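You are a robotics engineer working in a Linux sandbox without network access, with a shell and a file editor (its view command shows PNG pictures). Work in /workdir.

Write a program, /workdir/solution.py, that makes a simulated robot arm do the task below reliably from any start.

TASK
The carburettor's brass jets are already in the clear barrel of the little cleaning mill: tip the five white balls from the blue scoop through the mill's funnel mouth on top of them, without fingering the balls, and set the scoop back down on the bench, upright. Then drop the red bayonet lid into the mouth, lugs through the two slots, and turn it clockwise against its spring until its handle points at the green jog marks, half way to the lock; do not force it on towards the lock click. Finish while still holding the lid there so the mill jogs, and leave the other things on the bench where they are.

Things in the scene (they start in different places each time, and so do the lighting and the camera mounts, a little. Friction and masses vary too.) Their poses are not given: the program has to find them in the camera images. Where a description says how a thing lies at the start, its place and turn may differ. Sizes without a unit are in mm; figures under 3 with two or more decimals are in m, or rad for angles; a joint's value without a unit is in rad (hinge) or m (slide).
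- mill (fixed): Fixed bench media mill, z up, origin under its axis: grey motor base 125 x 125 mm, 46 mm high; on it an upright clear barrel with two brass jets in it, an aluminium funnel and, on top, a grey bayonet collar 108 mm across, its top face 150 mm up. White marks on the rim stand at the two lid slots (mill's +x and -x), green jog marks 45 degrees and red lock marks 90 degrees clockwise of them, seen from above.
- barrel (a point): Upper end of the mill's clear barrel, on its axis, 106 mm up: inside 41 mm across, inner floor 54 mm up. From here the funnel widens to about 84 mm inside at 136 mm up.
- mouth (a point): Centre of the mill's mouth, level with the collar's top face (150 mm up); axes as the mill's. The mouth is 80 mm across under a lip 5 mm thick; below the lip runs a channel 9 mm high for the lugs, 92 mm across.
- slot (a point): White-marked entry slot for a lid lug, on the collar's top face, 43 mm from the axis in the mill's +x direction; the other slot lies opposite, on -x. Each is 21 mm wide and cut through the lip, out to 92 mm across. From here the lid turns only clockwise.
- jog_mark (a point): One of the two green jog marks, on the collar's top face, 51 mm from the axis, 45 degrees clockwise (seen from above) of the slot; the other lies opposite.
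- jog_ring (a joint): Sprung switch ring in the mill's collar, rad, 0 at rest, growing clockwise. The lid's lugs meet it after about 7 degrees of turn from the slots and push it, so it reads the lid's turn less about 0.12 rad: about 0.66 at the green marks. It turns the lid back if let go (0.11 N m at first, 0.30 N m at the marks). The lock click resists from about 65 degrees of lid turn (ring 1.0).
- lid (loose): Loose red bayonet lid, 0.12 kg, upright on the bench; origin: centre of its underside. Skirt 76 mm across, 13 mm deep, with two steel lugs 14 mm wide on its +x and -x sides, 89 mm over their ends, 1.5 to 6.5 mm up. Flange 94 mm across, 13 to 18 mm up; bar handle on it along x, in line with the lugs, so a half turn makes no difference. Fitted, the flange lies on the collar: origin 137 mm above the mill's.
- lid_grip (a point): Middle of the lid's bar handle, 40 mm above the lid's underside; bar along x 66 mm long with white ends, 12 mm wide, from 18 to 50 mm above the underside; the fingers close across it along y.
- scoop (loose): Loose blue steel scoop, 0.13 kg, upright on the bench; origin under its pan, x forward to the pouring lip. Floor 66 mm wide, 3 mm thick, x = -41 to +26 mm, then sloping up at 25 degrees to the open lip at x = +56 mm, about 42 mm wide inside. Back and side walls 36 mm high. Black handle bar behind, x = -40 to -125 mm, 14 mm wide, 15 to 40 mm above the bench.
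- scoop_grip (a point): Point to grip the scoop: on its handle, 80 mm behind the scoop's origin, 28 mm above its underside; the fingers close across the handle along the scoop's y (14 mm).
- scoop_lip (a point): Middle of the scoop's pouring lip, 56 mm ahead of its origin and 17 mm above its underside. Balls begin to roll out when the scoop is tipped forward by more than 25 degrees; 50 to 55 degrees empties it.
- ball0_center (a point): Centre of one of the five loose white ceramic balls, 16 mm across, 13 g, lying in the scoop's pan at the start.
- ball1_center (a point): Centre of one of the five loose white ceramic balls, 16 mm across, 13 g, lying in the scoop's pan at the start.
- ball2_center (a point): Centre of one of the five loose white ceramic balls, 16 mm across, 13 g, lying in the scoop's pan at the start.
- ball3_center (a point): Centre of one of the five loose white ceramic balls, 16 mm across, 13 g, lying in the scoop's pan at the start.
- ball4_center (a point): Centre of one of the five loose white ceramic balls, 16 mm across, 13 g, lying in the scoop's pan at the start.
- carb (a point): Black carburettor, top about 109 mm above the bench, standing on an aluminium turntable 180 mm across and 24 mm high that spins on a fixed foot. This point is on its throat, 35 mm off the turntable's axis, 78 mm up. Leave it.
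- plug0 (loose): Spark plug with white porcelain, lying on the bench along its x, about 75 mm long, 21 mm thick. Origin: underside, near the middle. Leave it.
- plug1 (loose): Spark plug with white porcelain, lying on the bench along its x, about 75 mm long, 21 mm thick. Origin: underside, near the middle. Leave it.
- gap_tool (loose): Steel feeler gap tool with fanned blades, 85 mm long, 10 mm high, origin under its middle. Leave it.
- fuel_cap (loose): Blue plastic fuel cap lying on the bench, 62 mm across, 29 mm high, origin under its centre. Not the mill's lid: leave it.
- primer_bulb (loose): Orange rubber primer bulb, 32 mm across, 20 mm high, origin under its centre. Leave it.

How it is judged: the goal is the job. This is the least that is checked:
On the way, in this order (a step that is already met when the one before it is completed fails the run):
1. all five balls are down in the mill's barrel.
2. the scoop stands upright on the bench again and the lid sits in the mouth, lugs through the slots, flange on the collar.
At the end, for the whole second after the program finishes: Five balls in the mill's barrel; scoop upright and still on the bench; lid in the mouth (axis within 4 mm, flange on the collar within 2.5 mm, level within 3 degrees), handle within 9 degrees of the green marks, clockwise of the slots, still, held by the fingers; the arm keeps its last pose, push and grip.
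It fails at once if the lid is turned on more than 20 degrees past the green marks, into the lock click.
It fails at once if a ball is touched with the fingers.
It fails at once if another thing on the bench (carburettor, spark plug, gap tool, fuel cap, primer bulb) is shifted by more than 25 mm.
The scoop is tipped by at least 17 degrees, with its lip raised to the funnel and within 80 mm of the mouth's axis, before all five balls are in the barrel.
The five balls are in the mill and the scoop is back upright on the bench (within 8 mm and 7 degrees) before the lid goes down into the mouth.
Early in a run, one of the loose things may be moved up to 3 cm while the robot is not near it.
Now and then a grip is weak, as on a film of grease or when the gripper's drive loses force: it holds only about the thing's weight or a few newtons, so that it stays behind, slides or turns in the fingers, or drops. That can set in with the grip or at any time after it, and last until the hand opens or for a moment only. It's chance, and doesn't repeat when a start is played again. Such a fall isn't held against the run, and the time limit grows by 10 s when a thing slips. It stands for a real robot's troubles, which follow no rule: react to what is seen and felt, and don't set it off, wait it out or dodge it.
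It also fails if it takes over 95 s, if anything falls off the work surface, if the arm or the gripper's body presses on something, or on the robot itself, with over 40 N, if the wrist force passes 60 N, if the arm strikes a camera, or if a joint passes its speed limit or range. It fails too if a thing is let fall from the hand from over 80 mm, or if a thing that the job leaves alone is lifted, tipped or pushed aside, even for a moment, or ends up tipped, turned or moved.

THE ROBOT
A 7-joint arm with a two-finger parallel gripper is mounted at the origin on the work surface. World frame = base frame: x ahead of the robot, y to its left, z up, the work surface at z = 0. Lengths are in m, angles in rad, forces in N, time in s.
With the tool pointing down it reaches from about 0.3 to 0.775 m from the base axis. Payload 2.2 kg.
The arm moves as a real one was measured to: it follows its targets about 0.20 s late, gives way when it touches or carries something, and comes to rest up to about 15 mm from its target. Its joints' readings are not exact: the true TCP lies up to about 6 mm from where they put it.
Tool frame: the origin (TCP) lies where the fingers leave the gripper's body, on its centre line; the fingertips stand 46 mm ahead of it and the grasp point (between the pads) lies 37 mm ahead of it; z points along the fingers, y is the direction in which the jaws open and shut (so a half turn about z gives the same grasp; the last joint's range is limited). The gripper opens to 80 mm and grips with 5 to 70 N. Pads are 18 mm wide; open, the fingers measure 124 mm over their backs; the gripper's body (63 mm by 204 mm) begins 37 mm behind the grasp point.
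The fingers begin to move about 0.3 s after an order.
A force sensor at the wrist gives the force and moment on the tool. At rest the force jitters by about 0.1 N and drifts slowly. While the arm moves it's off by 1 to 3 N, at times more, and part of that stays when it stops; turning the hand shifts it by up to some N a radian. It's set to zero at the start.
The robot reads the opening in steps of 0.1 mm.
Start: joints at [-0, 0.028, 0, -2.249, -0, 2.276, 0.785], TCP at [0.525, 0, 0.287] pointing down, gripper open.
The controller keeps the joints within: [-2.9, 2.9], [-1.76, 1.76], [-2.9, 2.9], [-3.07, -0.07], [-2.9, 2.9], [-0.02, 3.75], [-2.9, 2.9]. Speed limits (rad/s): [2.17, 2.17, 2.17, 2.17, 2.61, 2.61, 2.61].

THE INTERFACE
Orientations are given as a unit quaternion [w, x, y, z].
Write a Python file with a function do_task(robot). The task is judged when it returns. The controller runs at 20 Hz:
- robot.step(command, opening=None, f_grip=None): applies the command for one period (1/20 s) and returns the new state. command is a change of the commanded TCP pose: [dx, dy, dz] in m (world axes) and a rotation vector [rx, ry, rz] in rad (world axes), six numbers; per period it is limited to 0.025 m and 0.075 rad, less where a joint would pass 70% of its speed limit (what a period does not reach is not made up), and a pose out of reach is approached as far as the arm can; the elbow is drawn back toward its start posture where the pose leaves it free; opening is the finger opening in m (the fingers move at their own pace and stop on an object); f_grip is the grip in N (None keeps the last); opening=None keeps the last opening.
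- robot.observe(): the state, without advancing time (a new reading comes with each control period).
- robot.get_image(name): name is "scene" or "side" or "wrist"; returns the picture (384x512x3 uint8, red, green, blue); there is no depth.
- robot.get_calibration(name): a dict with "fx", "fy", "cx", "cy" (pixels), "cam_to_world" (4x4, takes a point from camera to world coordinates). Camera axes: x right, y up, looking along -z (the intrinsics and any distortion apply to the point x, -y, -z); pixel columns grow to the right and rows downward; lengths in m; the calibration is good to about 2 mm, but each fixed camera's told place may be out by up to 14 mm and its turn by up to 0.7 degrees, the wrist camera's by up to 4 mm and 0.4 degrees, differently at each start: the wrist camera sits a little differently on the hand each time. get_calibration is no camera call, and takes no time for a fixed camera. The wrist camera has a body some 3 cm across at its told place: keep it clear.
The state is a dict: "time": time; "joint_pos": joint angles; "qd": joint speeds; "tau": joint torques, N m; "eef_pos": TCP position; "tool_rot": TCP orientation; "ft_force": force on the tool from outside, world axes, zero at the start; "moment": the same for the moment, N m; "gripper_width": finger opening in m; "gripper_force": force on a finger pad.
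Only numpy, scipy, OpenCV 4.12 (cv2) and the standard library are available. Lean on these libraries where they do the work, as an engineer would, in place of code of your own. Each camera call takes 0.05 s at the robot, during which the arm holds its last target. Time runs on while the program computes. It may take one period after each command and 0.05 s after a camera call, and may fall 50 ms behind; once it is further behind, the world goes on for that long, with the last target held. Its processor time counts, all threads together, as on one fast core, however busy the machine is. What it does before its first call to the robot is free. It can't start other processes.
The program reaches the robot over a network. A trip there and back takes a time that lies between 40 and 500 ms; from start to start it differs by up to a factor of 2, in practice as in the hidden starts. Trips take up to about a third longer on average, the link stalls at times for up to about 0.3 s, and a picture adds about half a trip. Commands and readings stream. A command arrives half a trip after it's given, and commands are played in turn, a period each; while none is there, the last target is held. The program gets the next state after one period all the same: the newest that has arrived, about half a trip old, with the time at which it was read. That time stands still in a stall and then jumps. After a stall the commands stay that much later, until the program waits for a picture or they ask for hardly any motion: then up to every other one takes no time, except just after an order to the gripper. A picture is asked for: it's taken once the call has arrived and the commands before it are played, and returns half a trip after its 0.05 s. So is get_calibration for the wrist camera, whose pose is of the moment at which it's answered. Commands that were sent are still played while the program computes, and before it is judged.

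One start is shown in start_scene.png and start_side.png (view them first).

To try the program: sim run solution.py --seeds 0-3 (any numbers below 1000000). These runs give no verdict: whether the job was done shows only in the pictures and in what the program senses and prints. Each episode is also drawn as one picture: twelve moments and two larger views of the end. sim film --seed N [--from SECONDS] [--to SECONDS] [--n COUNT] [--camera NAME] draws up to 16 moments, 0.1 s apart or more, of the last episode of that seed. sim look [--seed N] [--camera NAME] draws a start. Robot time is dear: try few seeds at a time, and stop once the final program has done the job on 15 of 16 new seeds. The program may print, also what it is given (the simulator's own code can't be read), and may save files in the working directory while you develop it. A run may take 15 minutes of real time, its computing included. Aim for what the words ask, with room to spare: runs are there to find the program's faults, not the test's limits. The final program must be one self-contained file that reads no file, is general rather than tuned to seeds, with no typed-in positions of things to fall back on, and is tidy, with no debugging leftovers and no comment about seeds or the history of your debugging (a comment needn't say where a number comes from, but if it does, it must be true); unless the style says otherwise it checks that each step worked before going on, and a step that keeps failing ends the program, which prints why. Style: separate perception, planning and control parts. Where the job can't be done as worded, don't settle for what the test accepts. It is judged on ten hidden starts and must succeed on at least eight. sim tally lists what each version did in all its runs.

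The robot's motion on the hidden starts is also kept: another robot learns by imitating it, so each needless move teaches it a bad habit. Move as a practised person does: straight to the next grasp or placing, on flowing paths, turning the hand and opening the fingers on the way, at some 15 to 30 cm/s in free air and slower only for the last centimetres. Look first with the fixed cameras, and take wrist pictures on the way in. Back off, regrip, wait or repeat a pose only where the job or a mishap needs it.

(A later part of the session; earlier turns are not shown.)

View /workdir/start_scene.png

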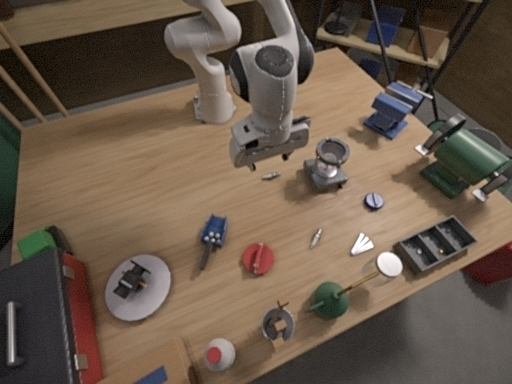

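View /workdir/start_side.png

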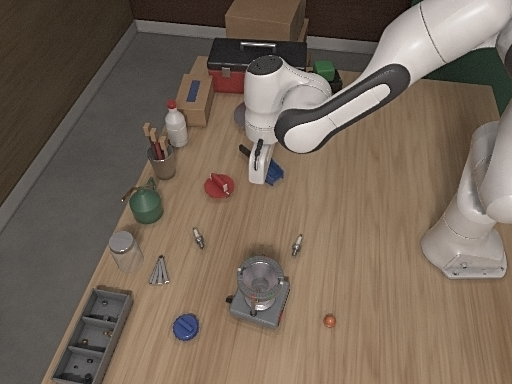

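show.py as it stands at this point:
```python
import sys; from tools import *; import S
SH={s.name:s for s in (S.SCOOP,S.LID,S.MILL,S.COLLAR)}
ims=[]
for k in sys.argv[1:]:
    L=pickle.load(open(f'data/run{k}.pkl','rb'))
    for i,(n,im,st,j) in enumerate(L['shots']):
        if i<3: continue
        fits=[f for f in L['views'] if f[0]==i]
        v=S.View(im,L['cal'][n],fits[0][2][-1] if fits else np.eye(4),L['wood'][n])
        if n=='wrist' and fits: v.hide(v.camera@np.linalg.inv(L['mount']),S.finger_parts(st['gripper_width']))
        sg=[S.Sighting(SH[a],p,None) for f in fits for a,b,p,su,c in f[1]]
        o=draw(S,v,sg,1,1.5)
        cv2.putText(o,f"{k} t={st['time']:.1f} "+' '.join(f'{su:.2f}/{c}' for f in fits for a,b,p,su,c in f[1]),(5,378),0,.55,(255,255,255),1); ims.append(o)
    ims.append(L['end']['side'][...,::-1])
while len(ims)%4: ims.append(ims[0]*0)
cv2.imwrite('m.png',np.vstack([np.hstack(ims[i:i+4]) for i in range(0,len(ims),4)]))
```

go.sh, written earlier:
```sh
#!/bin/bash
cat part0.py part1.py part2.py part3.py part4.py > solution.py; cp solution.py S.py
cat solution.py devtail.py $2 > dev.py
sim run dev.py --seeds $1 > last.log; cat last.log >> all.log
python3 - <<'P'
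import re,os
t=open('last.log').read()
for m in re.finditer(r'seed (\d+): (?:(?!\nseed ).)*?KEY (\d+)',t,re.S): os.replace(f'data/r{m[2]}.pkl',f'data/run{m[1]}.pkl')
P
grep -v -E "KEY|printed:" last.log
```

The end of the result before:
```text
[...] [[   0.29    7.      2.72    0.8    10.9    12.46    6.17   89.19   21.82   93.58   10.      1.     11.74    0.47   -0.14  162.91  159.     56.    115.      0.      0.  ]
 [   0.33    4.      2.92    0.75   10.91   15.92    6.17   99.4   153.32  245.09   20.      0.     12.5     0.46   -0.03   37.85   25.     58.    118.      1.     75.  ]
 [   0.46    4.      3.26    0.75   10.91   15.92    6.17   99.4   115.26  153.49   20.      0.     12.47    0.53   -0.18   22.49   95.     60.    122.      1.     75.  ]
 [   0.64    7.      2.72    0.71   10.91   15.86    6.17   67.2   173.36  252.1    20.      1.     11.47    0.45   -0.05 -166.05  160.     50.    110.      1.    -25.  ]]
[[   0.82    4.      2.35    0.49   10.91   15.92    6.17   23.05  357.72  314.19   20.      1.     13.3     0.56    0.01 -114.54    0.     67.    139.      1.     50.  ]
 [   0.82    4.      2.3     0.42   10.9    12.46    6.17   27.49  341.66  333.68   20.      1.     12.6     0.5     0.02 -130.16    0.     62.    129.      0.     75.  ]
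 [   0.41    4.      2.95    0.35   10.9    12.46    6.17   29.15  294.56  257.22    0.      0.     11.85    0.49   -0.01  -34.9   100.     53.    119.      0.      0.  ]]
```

```bash
cd /workdir && ./go.sh 28 f4.py; python3 show.py 28
```

View /workdir/m.png

```text
seed 28: ran (38.35 s, 0.4 s of it while the program computed)
  peaks (forces smoothed over 0.04 s; joint_speed as a share of its limit): {'wrist_N': 10.93, 'joint_speed': 0.42}
           # 5.1 close_on [ 0.3 -0.7  0.1 -8.6 -2.6  5.8]
    FAULT scoop 5N
           # held scoop [-0.6 -1.9  0.   0.2 21.6  0.1] [(0.29, 16), (0.47, 47), (0.81, 69)]
      7.7 s: emptying the scoop: the scoop is not held firmly
           # 11.3 close_on [-0.1 -1.1 -0.4 -0.8 -0.2  0.6]
           # held scoop [ 0.6 -3.3 -3.9  0.   0.2 -0.2] [(0.85, 52)]
           # held scoop [ 0.5 -3.4 -3.4 -0.1 -0.2 -0.1] [(0.77, 46)]
     24.1 s: the scoop is empty and back on the bench
           # 27.3 close_on [ 0.2 -0.2  0.9  6.6  1.3 -3.5]
           # held lid [-5.   1.5 -0.4 -0.1 -1.5 -0.2] [(0.87, 126)]
           # collar [-5.  -5.2 -0.2 -0.   0.   0.3] 0.72 152
           # balls 1.83
    FAULT lid drop
           # at rim [ 0.2 -0.3 11.6 -0.1 -0.2  0. ] push [ 3.6  2.4 12.1]
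     32.7 s: the grip is weak; gripping again
           # 34.4 close_on [ 0.7 -1.4  0.5 10.4  3.  -1.8]
           # held lid [-0.   0.2 -1.7 -0.2 -1.6  0.6] [(0.92, 133)]
           # collar [ 0.6  2.2 -0.3  0.   0.   0.1] 0.72 100
           # 36.6 turn (array([  0.2,   1.6,   1.4,   0.7,  -0.5, -45.5]), array([ 1.2,  3.1, -0.1]))
     36.6 s: the lid is held at the green marks
seed 28 drawn, picture: /workdir/pics/film_55_28.png
1 run
```

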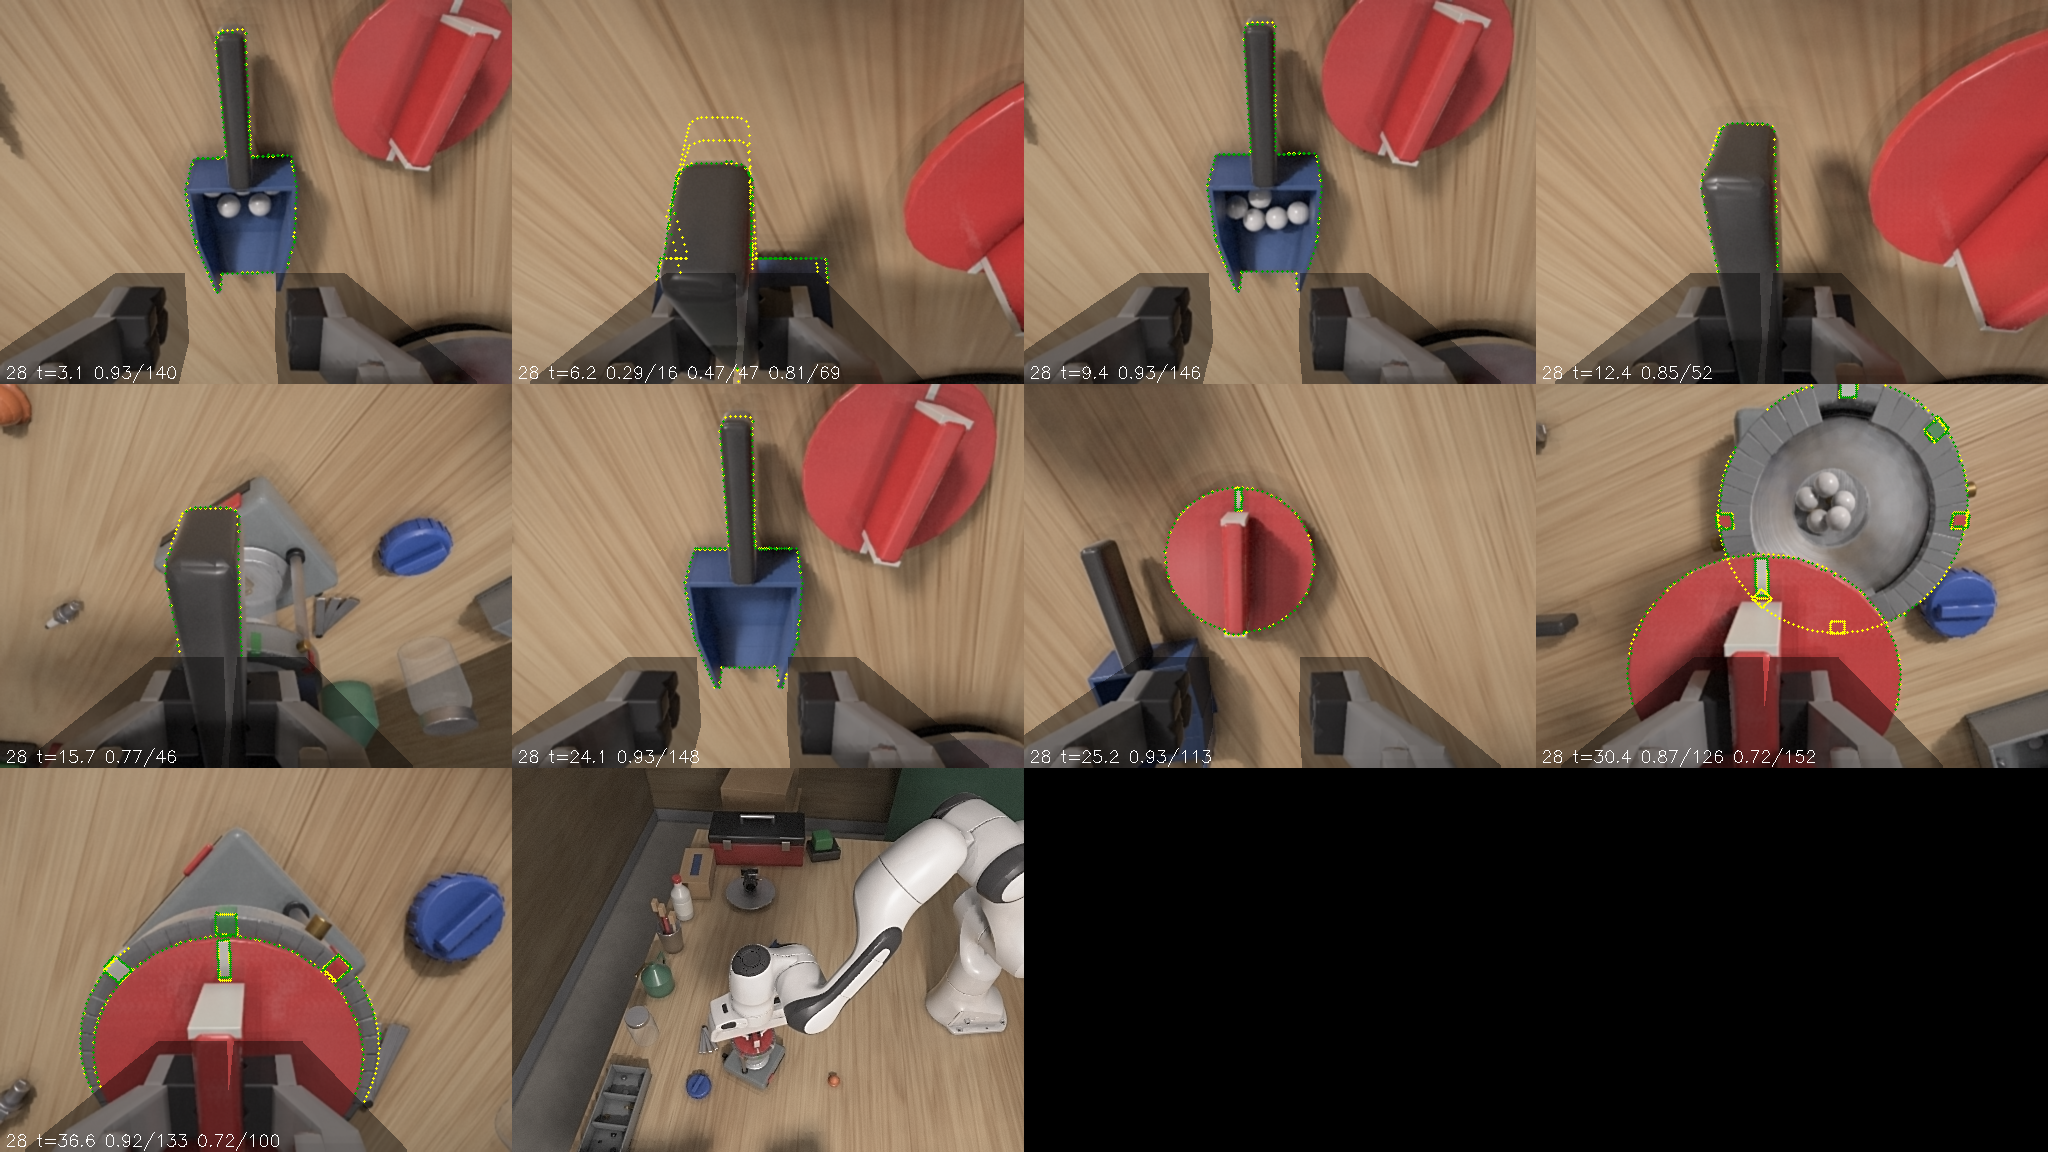

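```bash
cd /workdir && head -6 f2.py > f5.py && ./go.sh 17 f5.py; python3 show.py 17
```

View /workdir/m.png

```text
seed 17: ran (17.94 s, 0.3 s of it while the program computed)
  peaks (forces smoothed over 0.04 s; joint_speed as a share of its limit): {'wrist_N': 7.51, 'joint_speed': 0.36}
           # 5.6 close_on [ 0.3  0.9 -0.5  3.2 -0.5  0.7]
           # held scoop [ 0.2 -0.9 -0.8 -0.  -0.2 -0.2] [(0.83, 48)]
    FAULT scoop 5N
           # held scoop [ 3.6 -1.  -2.1  0.3 46.6 -0.1] [(0.05, 3), (0.07, 7), (0.07, 6), (0.11, 9), (0.36, 31)]
    Stopped: the scoop swung down in the fingers and spilt the balls.
seed 17 drawn, picture: /workdir/pics/film_56_17.png
1 run
```

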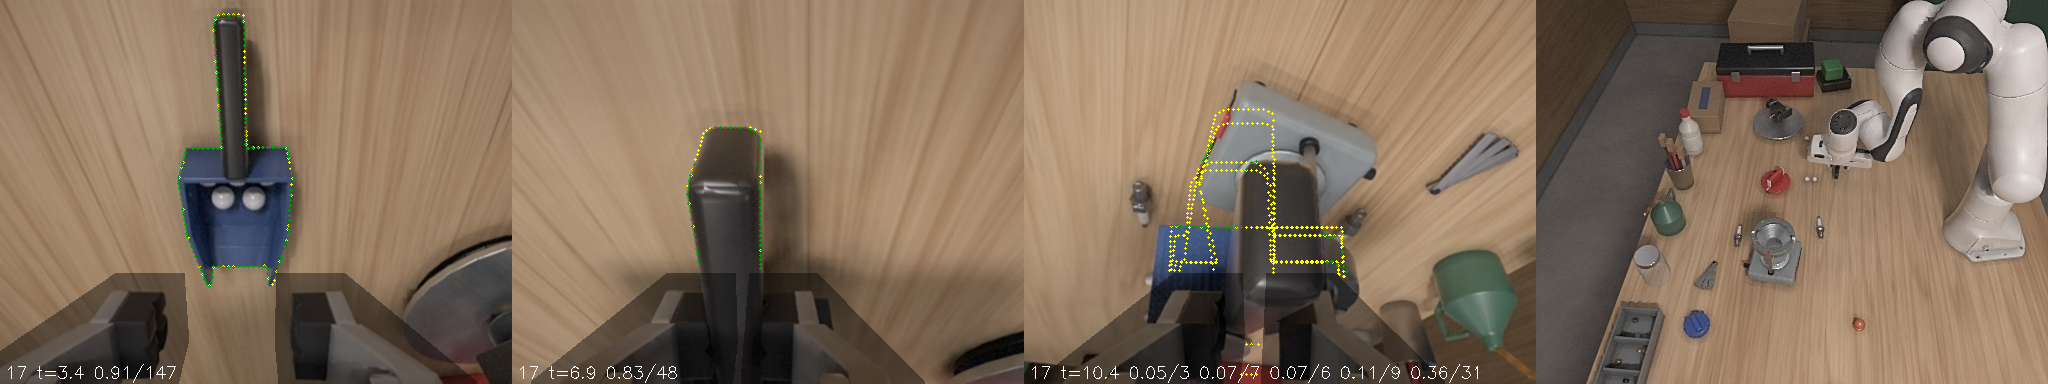

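```bash
cd /workdir && cat part[0-4].py > solution.py && python3 - <<'P'
import ast,re,collections
src=open('solution.py').read(); t=ast.parse(src)
names=set()
for n in ast.walk(t):
    if isinstance(n,(ast.FunctionDef,ast.ClassDef)): names.add(n.name)
    if isinstance(n,ast.Name) and isinstance(n.ctx,ast.Store): names.add(n.id)
    if isinstance(n,ast.Attribute) and isinstance(n.ctx,ast.Store): names.add(n.attr)
    if isinstance(n,ast.alias): names.add(n.name)
    if isinstance(n,ast.arg): names.add(n.arg)
c=collections.Counter(re.findall(r'\w+',src))
print([n for n in names if c[n]<2])
for f in ast.walk(t):
    if isinstance(f,ast.FunctionDef):
        st={n.id for n in ast.walk(f) if isinstance(n,ast.Name) and isinstance(n.ctx,ast.Store)}|{a.arg for a in f.args.args}
        ld={n.id for n in ast.walk(f) if isinstance(n,ast.Name) and isinstance(n.ctx,ast.Load)}
        if st-ld-{'_'}: print(f.name,st-ld)
print(max(map(len,src.splitlines())), len(src.splitlines()))
P
grep -n -i -E "seed|debug|todo|print" solution.py; sed -n '/^def scoop_at_mouth/,/^def approach_legs/p;/def empty_scoop/,/# The lid/p' solution.py
```

```text
['numpy', 'do_task']
100 1375
1141:        print(f"{self.arm.time:5.1f} s: {text}")
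1375:        print(f"Stopped: {reason}.")
def scoop_at_mouth(mill, heading, tip_deg, lip_above_mm):
    """The scoop's pose with its lip over the near half of the mouth."""
    lip = upright(mill[:3, 3], heading) @ pose((-15 * MM, 0, MOUTH_HEIGHT + lip_above_mm * MM))
    return lip @ pitched(tip_deg * DEG) @ pose(-SCOOP_LIP)


def over_mill(mill, heading, tilt):
    """Where the scoop arrives and leaves, high enough to clear the rim even if it droops."""
    return scoop_at_mouth(mill, heading, -tilt / DEG, 64 + tilt / DEG)


def pour_legs(mill, heading):
    """Tipping about the lip, which sinks towards the mouth as the pan's floor swings clear."""
    return [leg(scoop_at_mouth(mill, heading, tip, above), MEDIUM, rate * DEG)
            for tip, above, rate in ((10, 30, 38), (22, 18, 30), (36, 15, 26), (57, 15, 38))]


def clear_of_mill(low, high, mill, points):
    """The pose on the way from low to high by which a load, given by its outermost points, must
    have gained its full height to pass over the mill."""
    change = difference(high, low)
    via = low
    for share in np.linspace(0, 0.8, 17):
        T = displaced(low, change * share)
        if norm(apply(T, points)[:, :2] - mill[:2, 3], axis=1).min() < 90 * MM:
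            break
        via = T
    return raised(via, high[2, 3] - via[2, 3])


def scoop_route(bench, end, grasp):
    """Two via poses between the scoop's place on the bench and the end pose over the mill, as far
    nose up as the latter."""
    swing = apply(bench.scoop, ring(130, [0], 24))
    crowded = clearance(swing, bench.turntable, *CARBURETTOR) < 20 * MM
    above = raised(nose_up(bench.scoop, tilt_of(end)),
                   CARBURETTOR[1] + 10 * MM if crowded else 65 * MM)
    points = join(SCOOP_POINTS, apply(grasp, join(PALM_POINTS, CAMERA_POINTS)))
    return above, clear_of_mill(above, end, bench.mill, points)


def approach_legs(start, hand):
    def empty_scoop(self):
        arm, bench = self.arm, self.bench
        flipped, heading = plan_pour(bench, arm.joints)
        hold = scoop_hold(bench, arm.joints, flipped)
        bench.scoop, view = self.look_from_above(SCOOP, bench.scoop, hold.grasp)
        if not self.carried or balls_in_pan(view, bench.scoop):
            hold = scoop_hold(bench, arm.joints, flipped)
            self.lift_scoop(hold.grasp, hold.tilt)
            self.pour(hold.grasp, hold.tilt, heading)
            bench.scoop, view = self.look_from_above(SCOOP, bench.scoop, hold.grasp)
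            if balls_in_pan(view, bench.scoop):
                raise Mishap("a ball stayed in the scoop")
        elif not self.tipped:
            raise Failure("the balls were spilt, and the fingers may not pick them up")

    def recover_scoop(self, missing):
        self.bench.scoop = self.find_again(SCOOP, self.bench.scoop, 115 * MM, missing)

    def scoop_shift(self, held):
        """How the scoop has moved in the fingers, in its own axes; None if it can't be made out."""
        view, hand = self.cameras.wrist()
        T = find_held(SCOOP, view, hand @ held, SCOOP_GRIP)
        return None if T is None else inv(hand @ held) @ T

    def lift_scoop(self, grasp, tilt):
        """Lifts it just clear, where a slip shows before any ball can roll out."""
        scoop, held = self.bench.scoop, inv(grasp)
        self.pick_up(scoop @ grasp, SCOOP_HANDLE, FULL_SCOOP_WEIGHT,
                     [leg(lifted(scoop, tilt), 2 * SLOW)], held)
        shift = self.scoop_shift(held)
        if shift is None or has_slipped(shift, SCOOP_GRIP) or not self.arm.gripping(SCOOP_HANDLE):
            self.set_scoop_down(held)
            raise Mishap("the scoop is not held firmly")

    def pour(self, grasp, tilt, heading):
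        """Carries the scoop to the mill, tips it, and takes it back."""
        arm, mill, held = self.arm, self.bench.mill, inv(grasp)
        ready = over_mill(mill, heading, tilt)
        above, via = scoop_route(self.bench, ready, grasp)
        self.carried = True
        arm.move(leg(above, MEDIUM), leg(via, FAST), leg(ready, 0.2), frame=held)
        shift = self.scoop_shift(held)
        leaving = over_mill(mill, heading, 0)
        above, via = scoop_route(self.bench, leaving, grasp)
        if shift is None or not has_slipped(shift, SCOOP_GRIP):
            shift = np.eye(4)
        elif tilt_of(ready @ shift) < 30 * DEG:
            self.say("the scoop has shifted in the fingers; pouring with it as it now lies")
        else:
            self.set_scoop_down(held, *(leg(raised(T, 50 * MM), MEDIUM) for T in (via, above)))
            raise Failure("the scoop swung down in the fingers and spilt the balls")
        self.tipped = True
        arm.move(*pour_legs(mill, heading), frame=held @ shift)
        arm.load = SCOOP_WEIGHT
        arm.hold(0.25)
        untipping, back = scoop_at_mouth(mill, heading, 30, 40), inv(shift)
        self.set_scoop_down(held, leg(untipping @ back, MEDIUM, 0.9),
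                            leg(leaving @ back, FAST, 0.9), leg(via @ back, FAST), leg(above, FAST))

    def set_scoop_down(self, held, *way):
        """Back to where it stood, stopping early if the bench pushes back."""
        arm, scoop = self.arm, self.bench.scoop
        legs = [*way, leg(raised(scoop, 15 * MM), MEDIUM), leg(raised(scoop, -2 * MM), SLOW)]
        path = glide(arm.goal, legs, held)
        low = np.argmax((path @ held)[:, 2, 3] < scoop[2, 3] + 30 * MM)
        arm.run(path[:low])
        arm.follow(path[low:], max_push=12.0)
        arm.release()

    # The lid
```

```bash
cd /workdir && md5sum solution.py && sim run solution.py --seeds 100-103 | tee final1.log
```

```text
0dd0e172deb588e23dc1941a27d8df3b  solution.py
seed 100: ran (32.69 s, 0.37 s of it while the program computed)
  peaks (forces smoothed over 0.04 s; joint_speed as a share of its limit): {'wrist_N': 10.77, 'joint_speed': 0.51}
  printed:
     19.3 s: the scoop is empty and back on the bench
     31.3 s: the lid is held at the green marks
seed 101: ran (30.49 s, 0.67 s of it while the program computed)
  peaks (forces smoothed over 0.04 s; joint_speed as a share of its limit): {'wrist_N': 8.98, 'joint_speed': 0.45}
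  printed:
     18.9 s: the scoop is empty and back on the bench
     29.1 s: the lid is held at the green marks
seed 102: ran (29.56 s, 0.3 s of it while the program computed)
  peaks (forces smoothed over 0.04 s; joint_speed as a share of its limit): {'wrist_N': 8.94, 'joint_speed': 0.39}
  printed:
     17.2 s: the scoop is empty and back on the bench
     28.2 s: the lid is held at the green marks
seed 103: ran (29.42 s, 0.35 s of it while the program computed)
  peaks (forces smoothed over 0.04 s; joint_speed as a share of its limit): {'wrist_N': 10.02, 'joint_speed': 0.52}
  printed:
     16.8 s: the scoop is empty and back on the bench
     28.1 s: the lid is held at the green marks
seed 100 drawn, picture: /workdir/pics/film_60_100.png
seed 101 drawn, picture: /workdir/pics/film_60_101.png
seed 102 drawn, picture: /workdir/pics/film_60_102.png
seed 103 drawn, picture: /workdir/pics/film_60_103.png
4 run
```

View /workdir/pics/film_60_100.png

```bash
cd /workdir && sim film --help; sim film --seed 100 --camera wrist --from 26.3 --to 31.3 --n 2; python3 -c "
import cv2,glob,os
f=max(glob.glob('pics/part*'),key=os.path.getmtime); print(f,cv2.imread(f).shape); os.system(f'cp {f} m.png')"
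```

View /workdir/m.png

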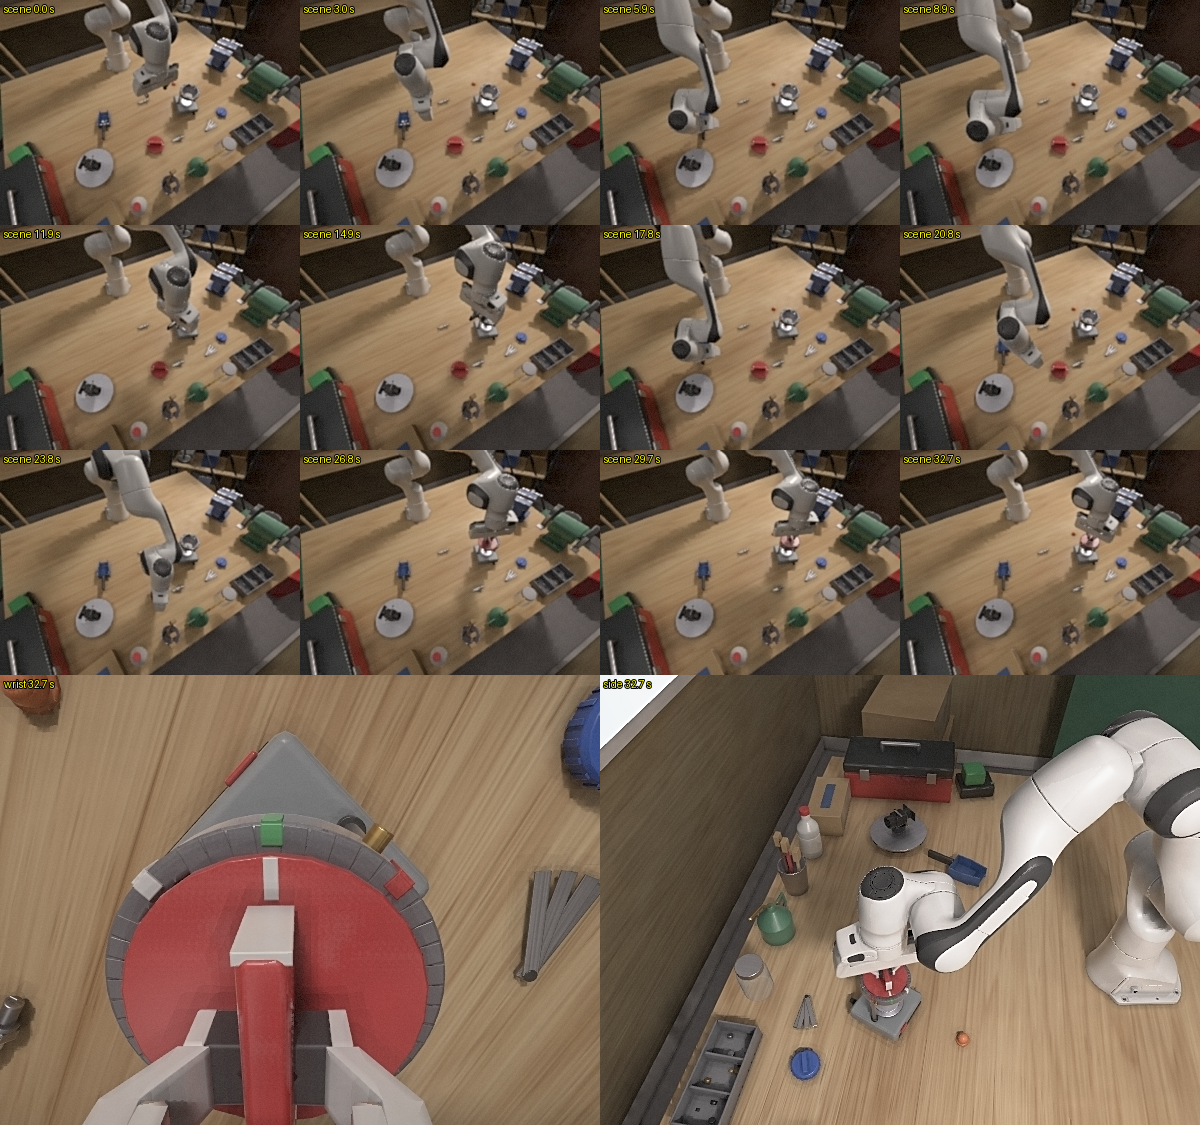

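```text
usage: sim film [-h] [--seed SEED] [--from START] [--to STOP] [--n N]
                [--camera CAMERA]

options:
  -h, --help       show this help message and exit
  --seed SEED
  --from START
  --to STOP
  --n N
  --camera CAMERA
picture: /workdir/pics/part_2_100.png
pics/part_2_100.png (450, 1200, 3)
```

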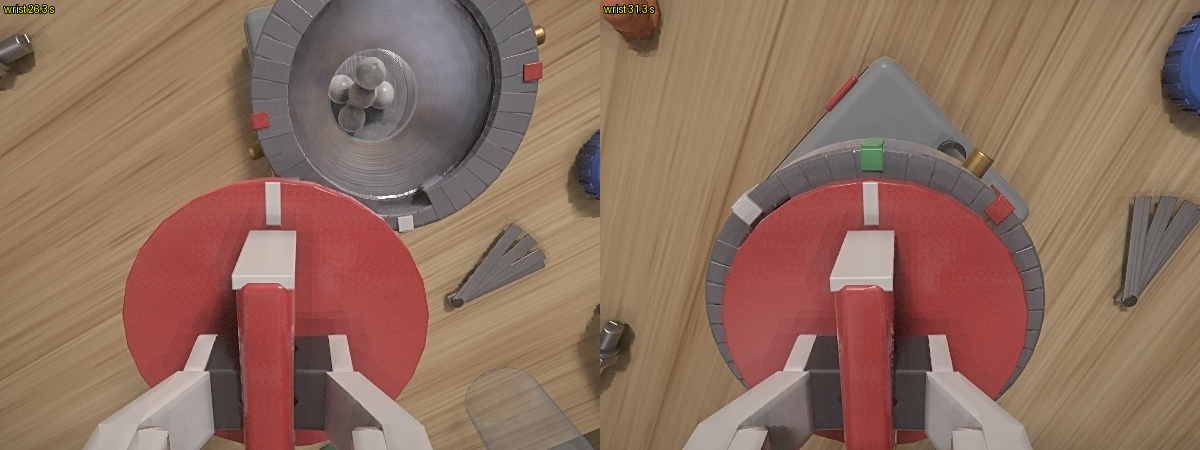

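```bash
cd /workdir && cat > verify.py <<'P'
import sys,re,subprocess,cv2,numpy as np
t=open(sys.argv[1]).read(); rows=[]
def film(s,cam,a,b):
    o=subprocess.run(f'sim film --seed {s} --camera {cam} --from {a:.2f} --to {b:.2f} --n 2',shell=True,capture_output=True,text=True).stdout
    im=cv2.imread(o.split('picture:')[1].strip()); return im[:,:600],im[:,600:]
for m in re.finditer(r'seed (\d+): ran \(([\d.]+) s(.*?)(?=\nseed )',t,re.S):
    s,T=m[1],float(m[2]); e=re.search(r'([\d.]+) s: the lid is held',m[3]); e=float(e[1]) if e else T
    v,w=film(s,'wrist',e-4.5,T); a,b=film(s,'scene',0,T)
    d=b.copy(); d[...,2]=cv2.cvtColor(a,cv2.COLOR_BGR2GRAY); d[...,0]=d[...,1]=cv2.cvtColor(b,cv2.COLOR_BGR2GRAY)
    cv2.putText(v,s,(10,60),0,1,(0,255,255),2)
    rows.append(np.hstack([v,w[:,90:490],b[:,60:560],d[:,60:560]]))
cv2.imwrite('m.png',np.vstack(rows))
P
python3 verify.py final1.log
```

View /workdir/m.png

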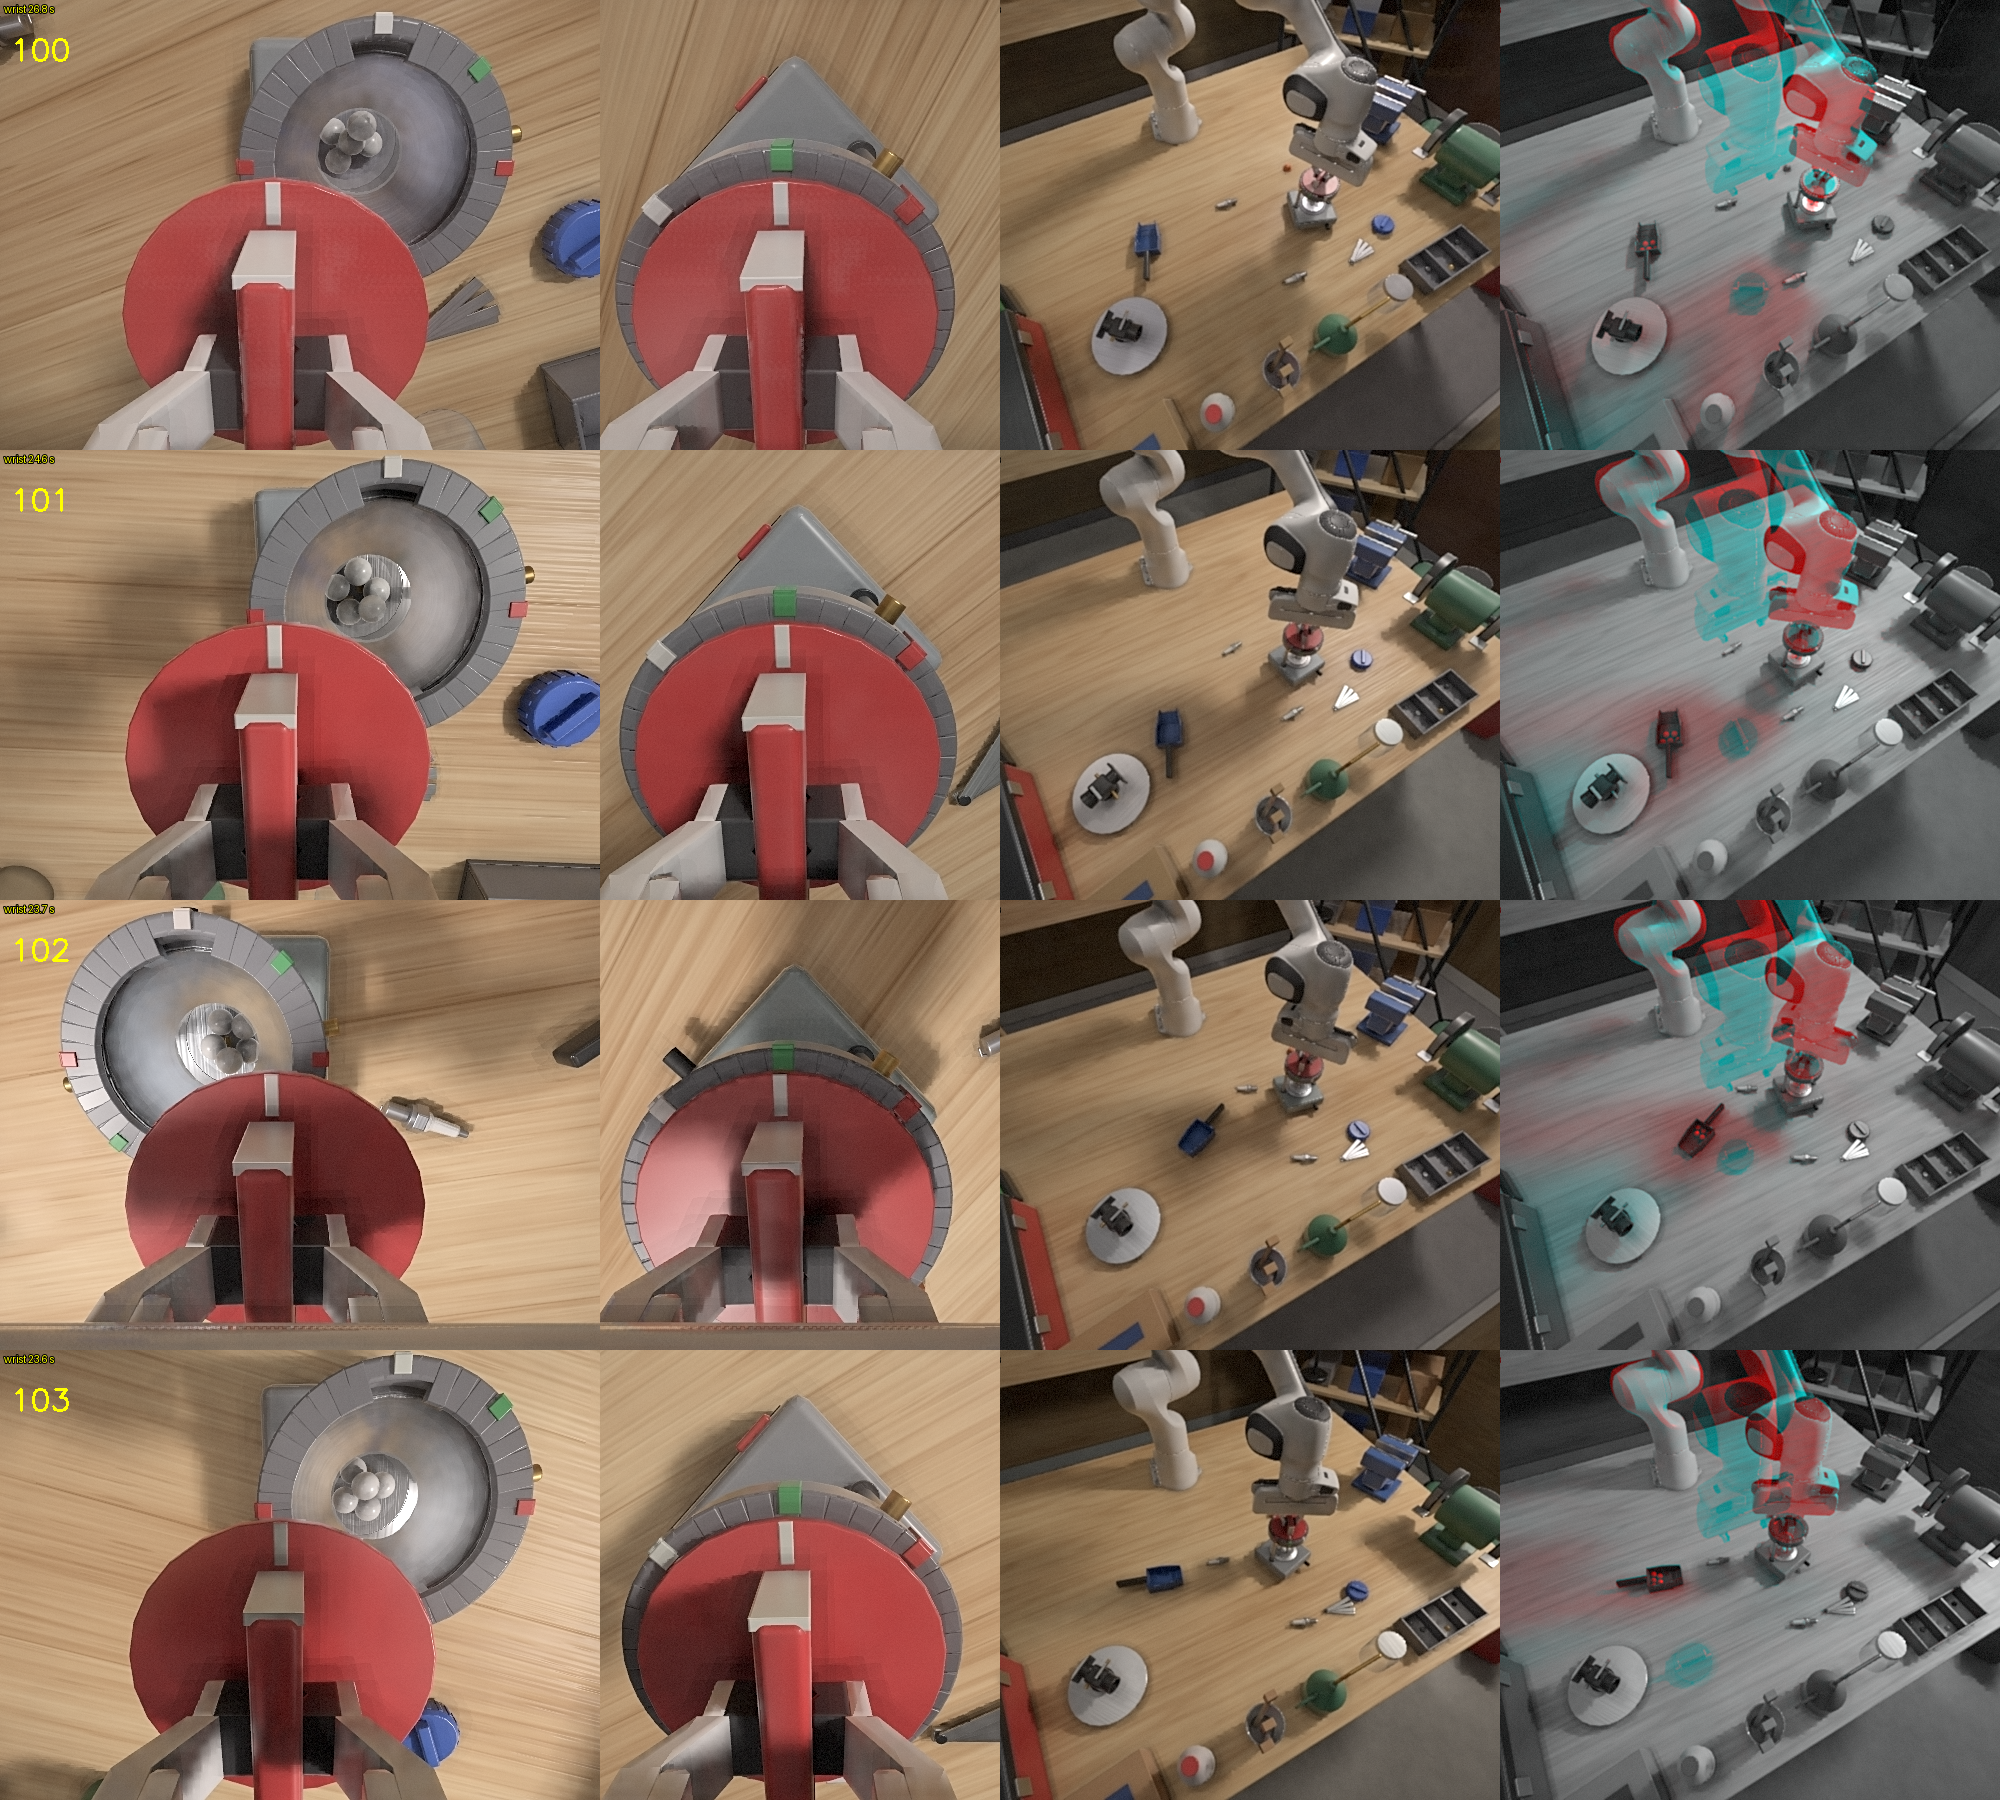

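```bash
cd /workdir && sim run solution.py --seeds 104-107 | tee final2.log && python3 verify.py final2.log
```

View /workdir/m.png

```text
seed 104: ran (27.36 s, 0.37 s of it while the program computed)
  peaks (forces smoothed over 0.04 s; joint_speed as a share of its limit): {'wrist_N': 11.33, 'joint_speed': 0.42}
  printed:
     14.7 s: the scoop is empty and back on the bench
     26.0 s: the lid is held at the green marks
seed 105: ran (38.89 s, 0.43 s of it while the program computed)
  peaks (forces smoothed over 0.04 s; joint_speed as a share of its limit): {'wrist_N': 7.76, 'joint_speed': 0.5}
  printed:
      7.5 s: emptying the scoop: the scoop is not held firmly
     24.2 s: the scoop is empty and back on the bench
     28.5 s: the grip is weak; gripping again
     37.5 s: the lid is held at the green marks
seed 106: ran (61.88 s, 0.9 s of it while the program computed)
  peaks (forces smoothed over 0.04 s; joint_speed as a share of its limit): {'wrist_N': 3.96, 'joint_speed': 0.49}
  printed:
     16.9 s: emptying the scoop: a ball stayed in the scoop
     31.5 s: emptying the scoop: a ball stayed in the scoop
     46.1 s: emptying the scoop: a ball stayed in the scoop
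    Stopped: gave up emptying the scoop: a ball stayed in the scoop.
seed 107: ran (29.04 s, 0.35 s of it while the program computed)
  peaks (forces smoothed over 0.04 s; joint_speed as a share of its limit): {'wrist_N': 10.35, 'joint_speed': 0.42}
  printed:
     17.0 s: the scoop is empty and back on the bench
     27.7 s: the lid is held at the green marks
seed 104 drawn, picture: /workdir/pics/film_64_104.png
seed 105 drawn, picture: /workdir/pics/film_64_105.png
seed 106 drawn, picture: /workdir/pics/film_64_106.png
seed 107 drawn, picture: /workdir/pics/film_64_107.png
4 run
```

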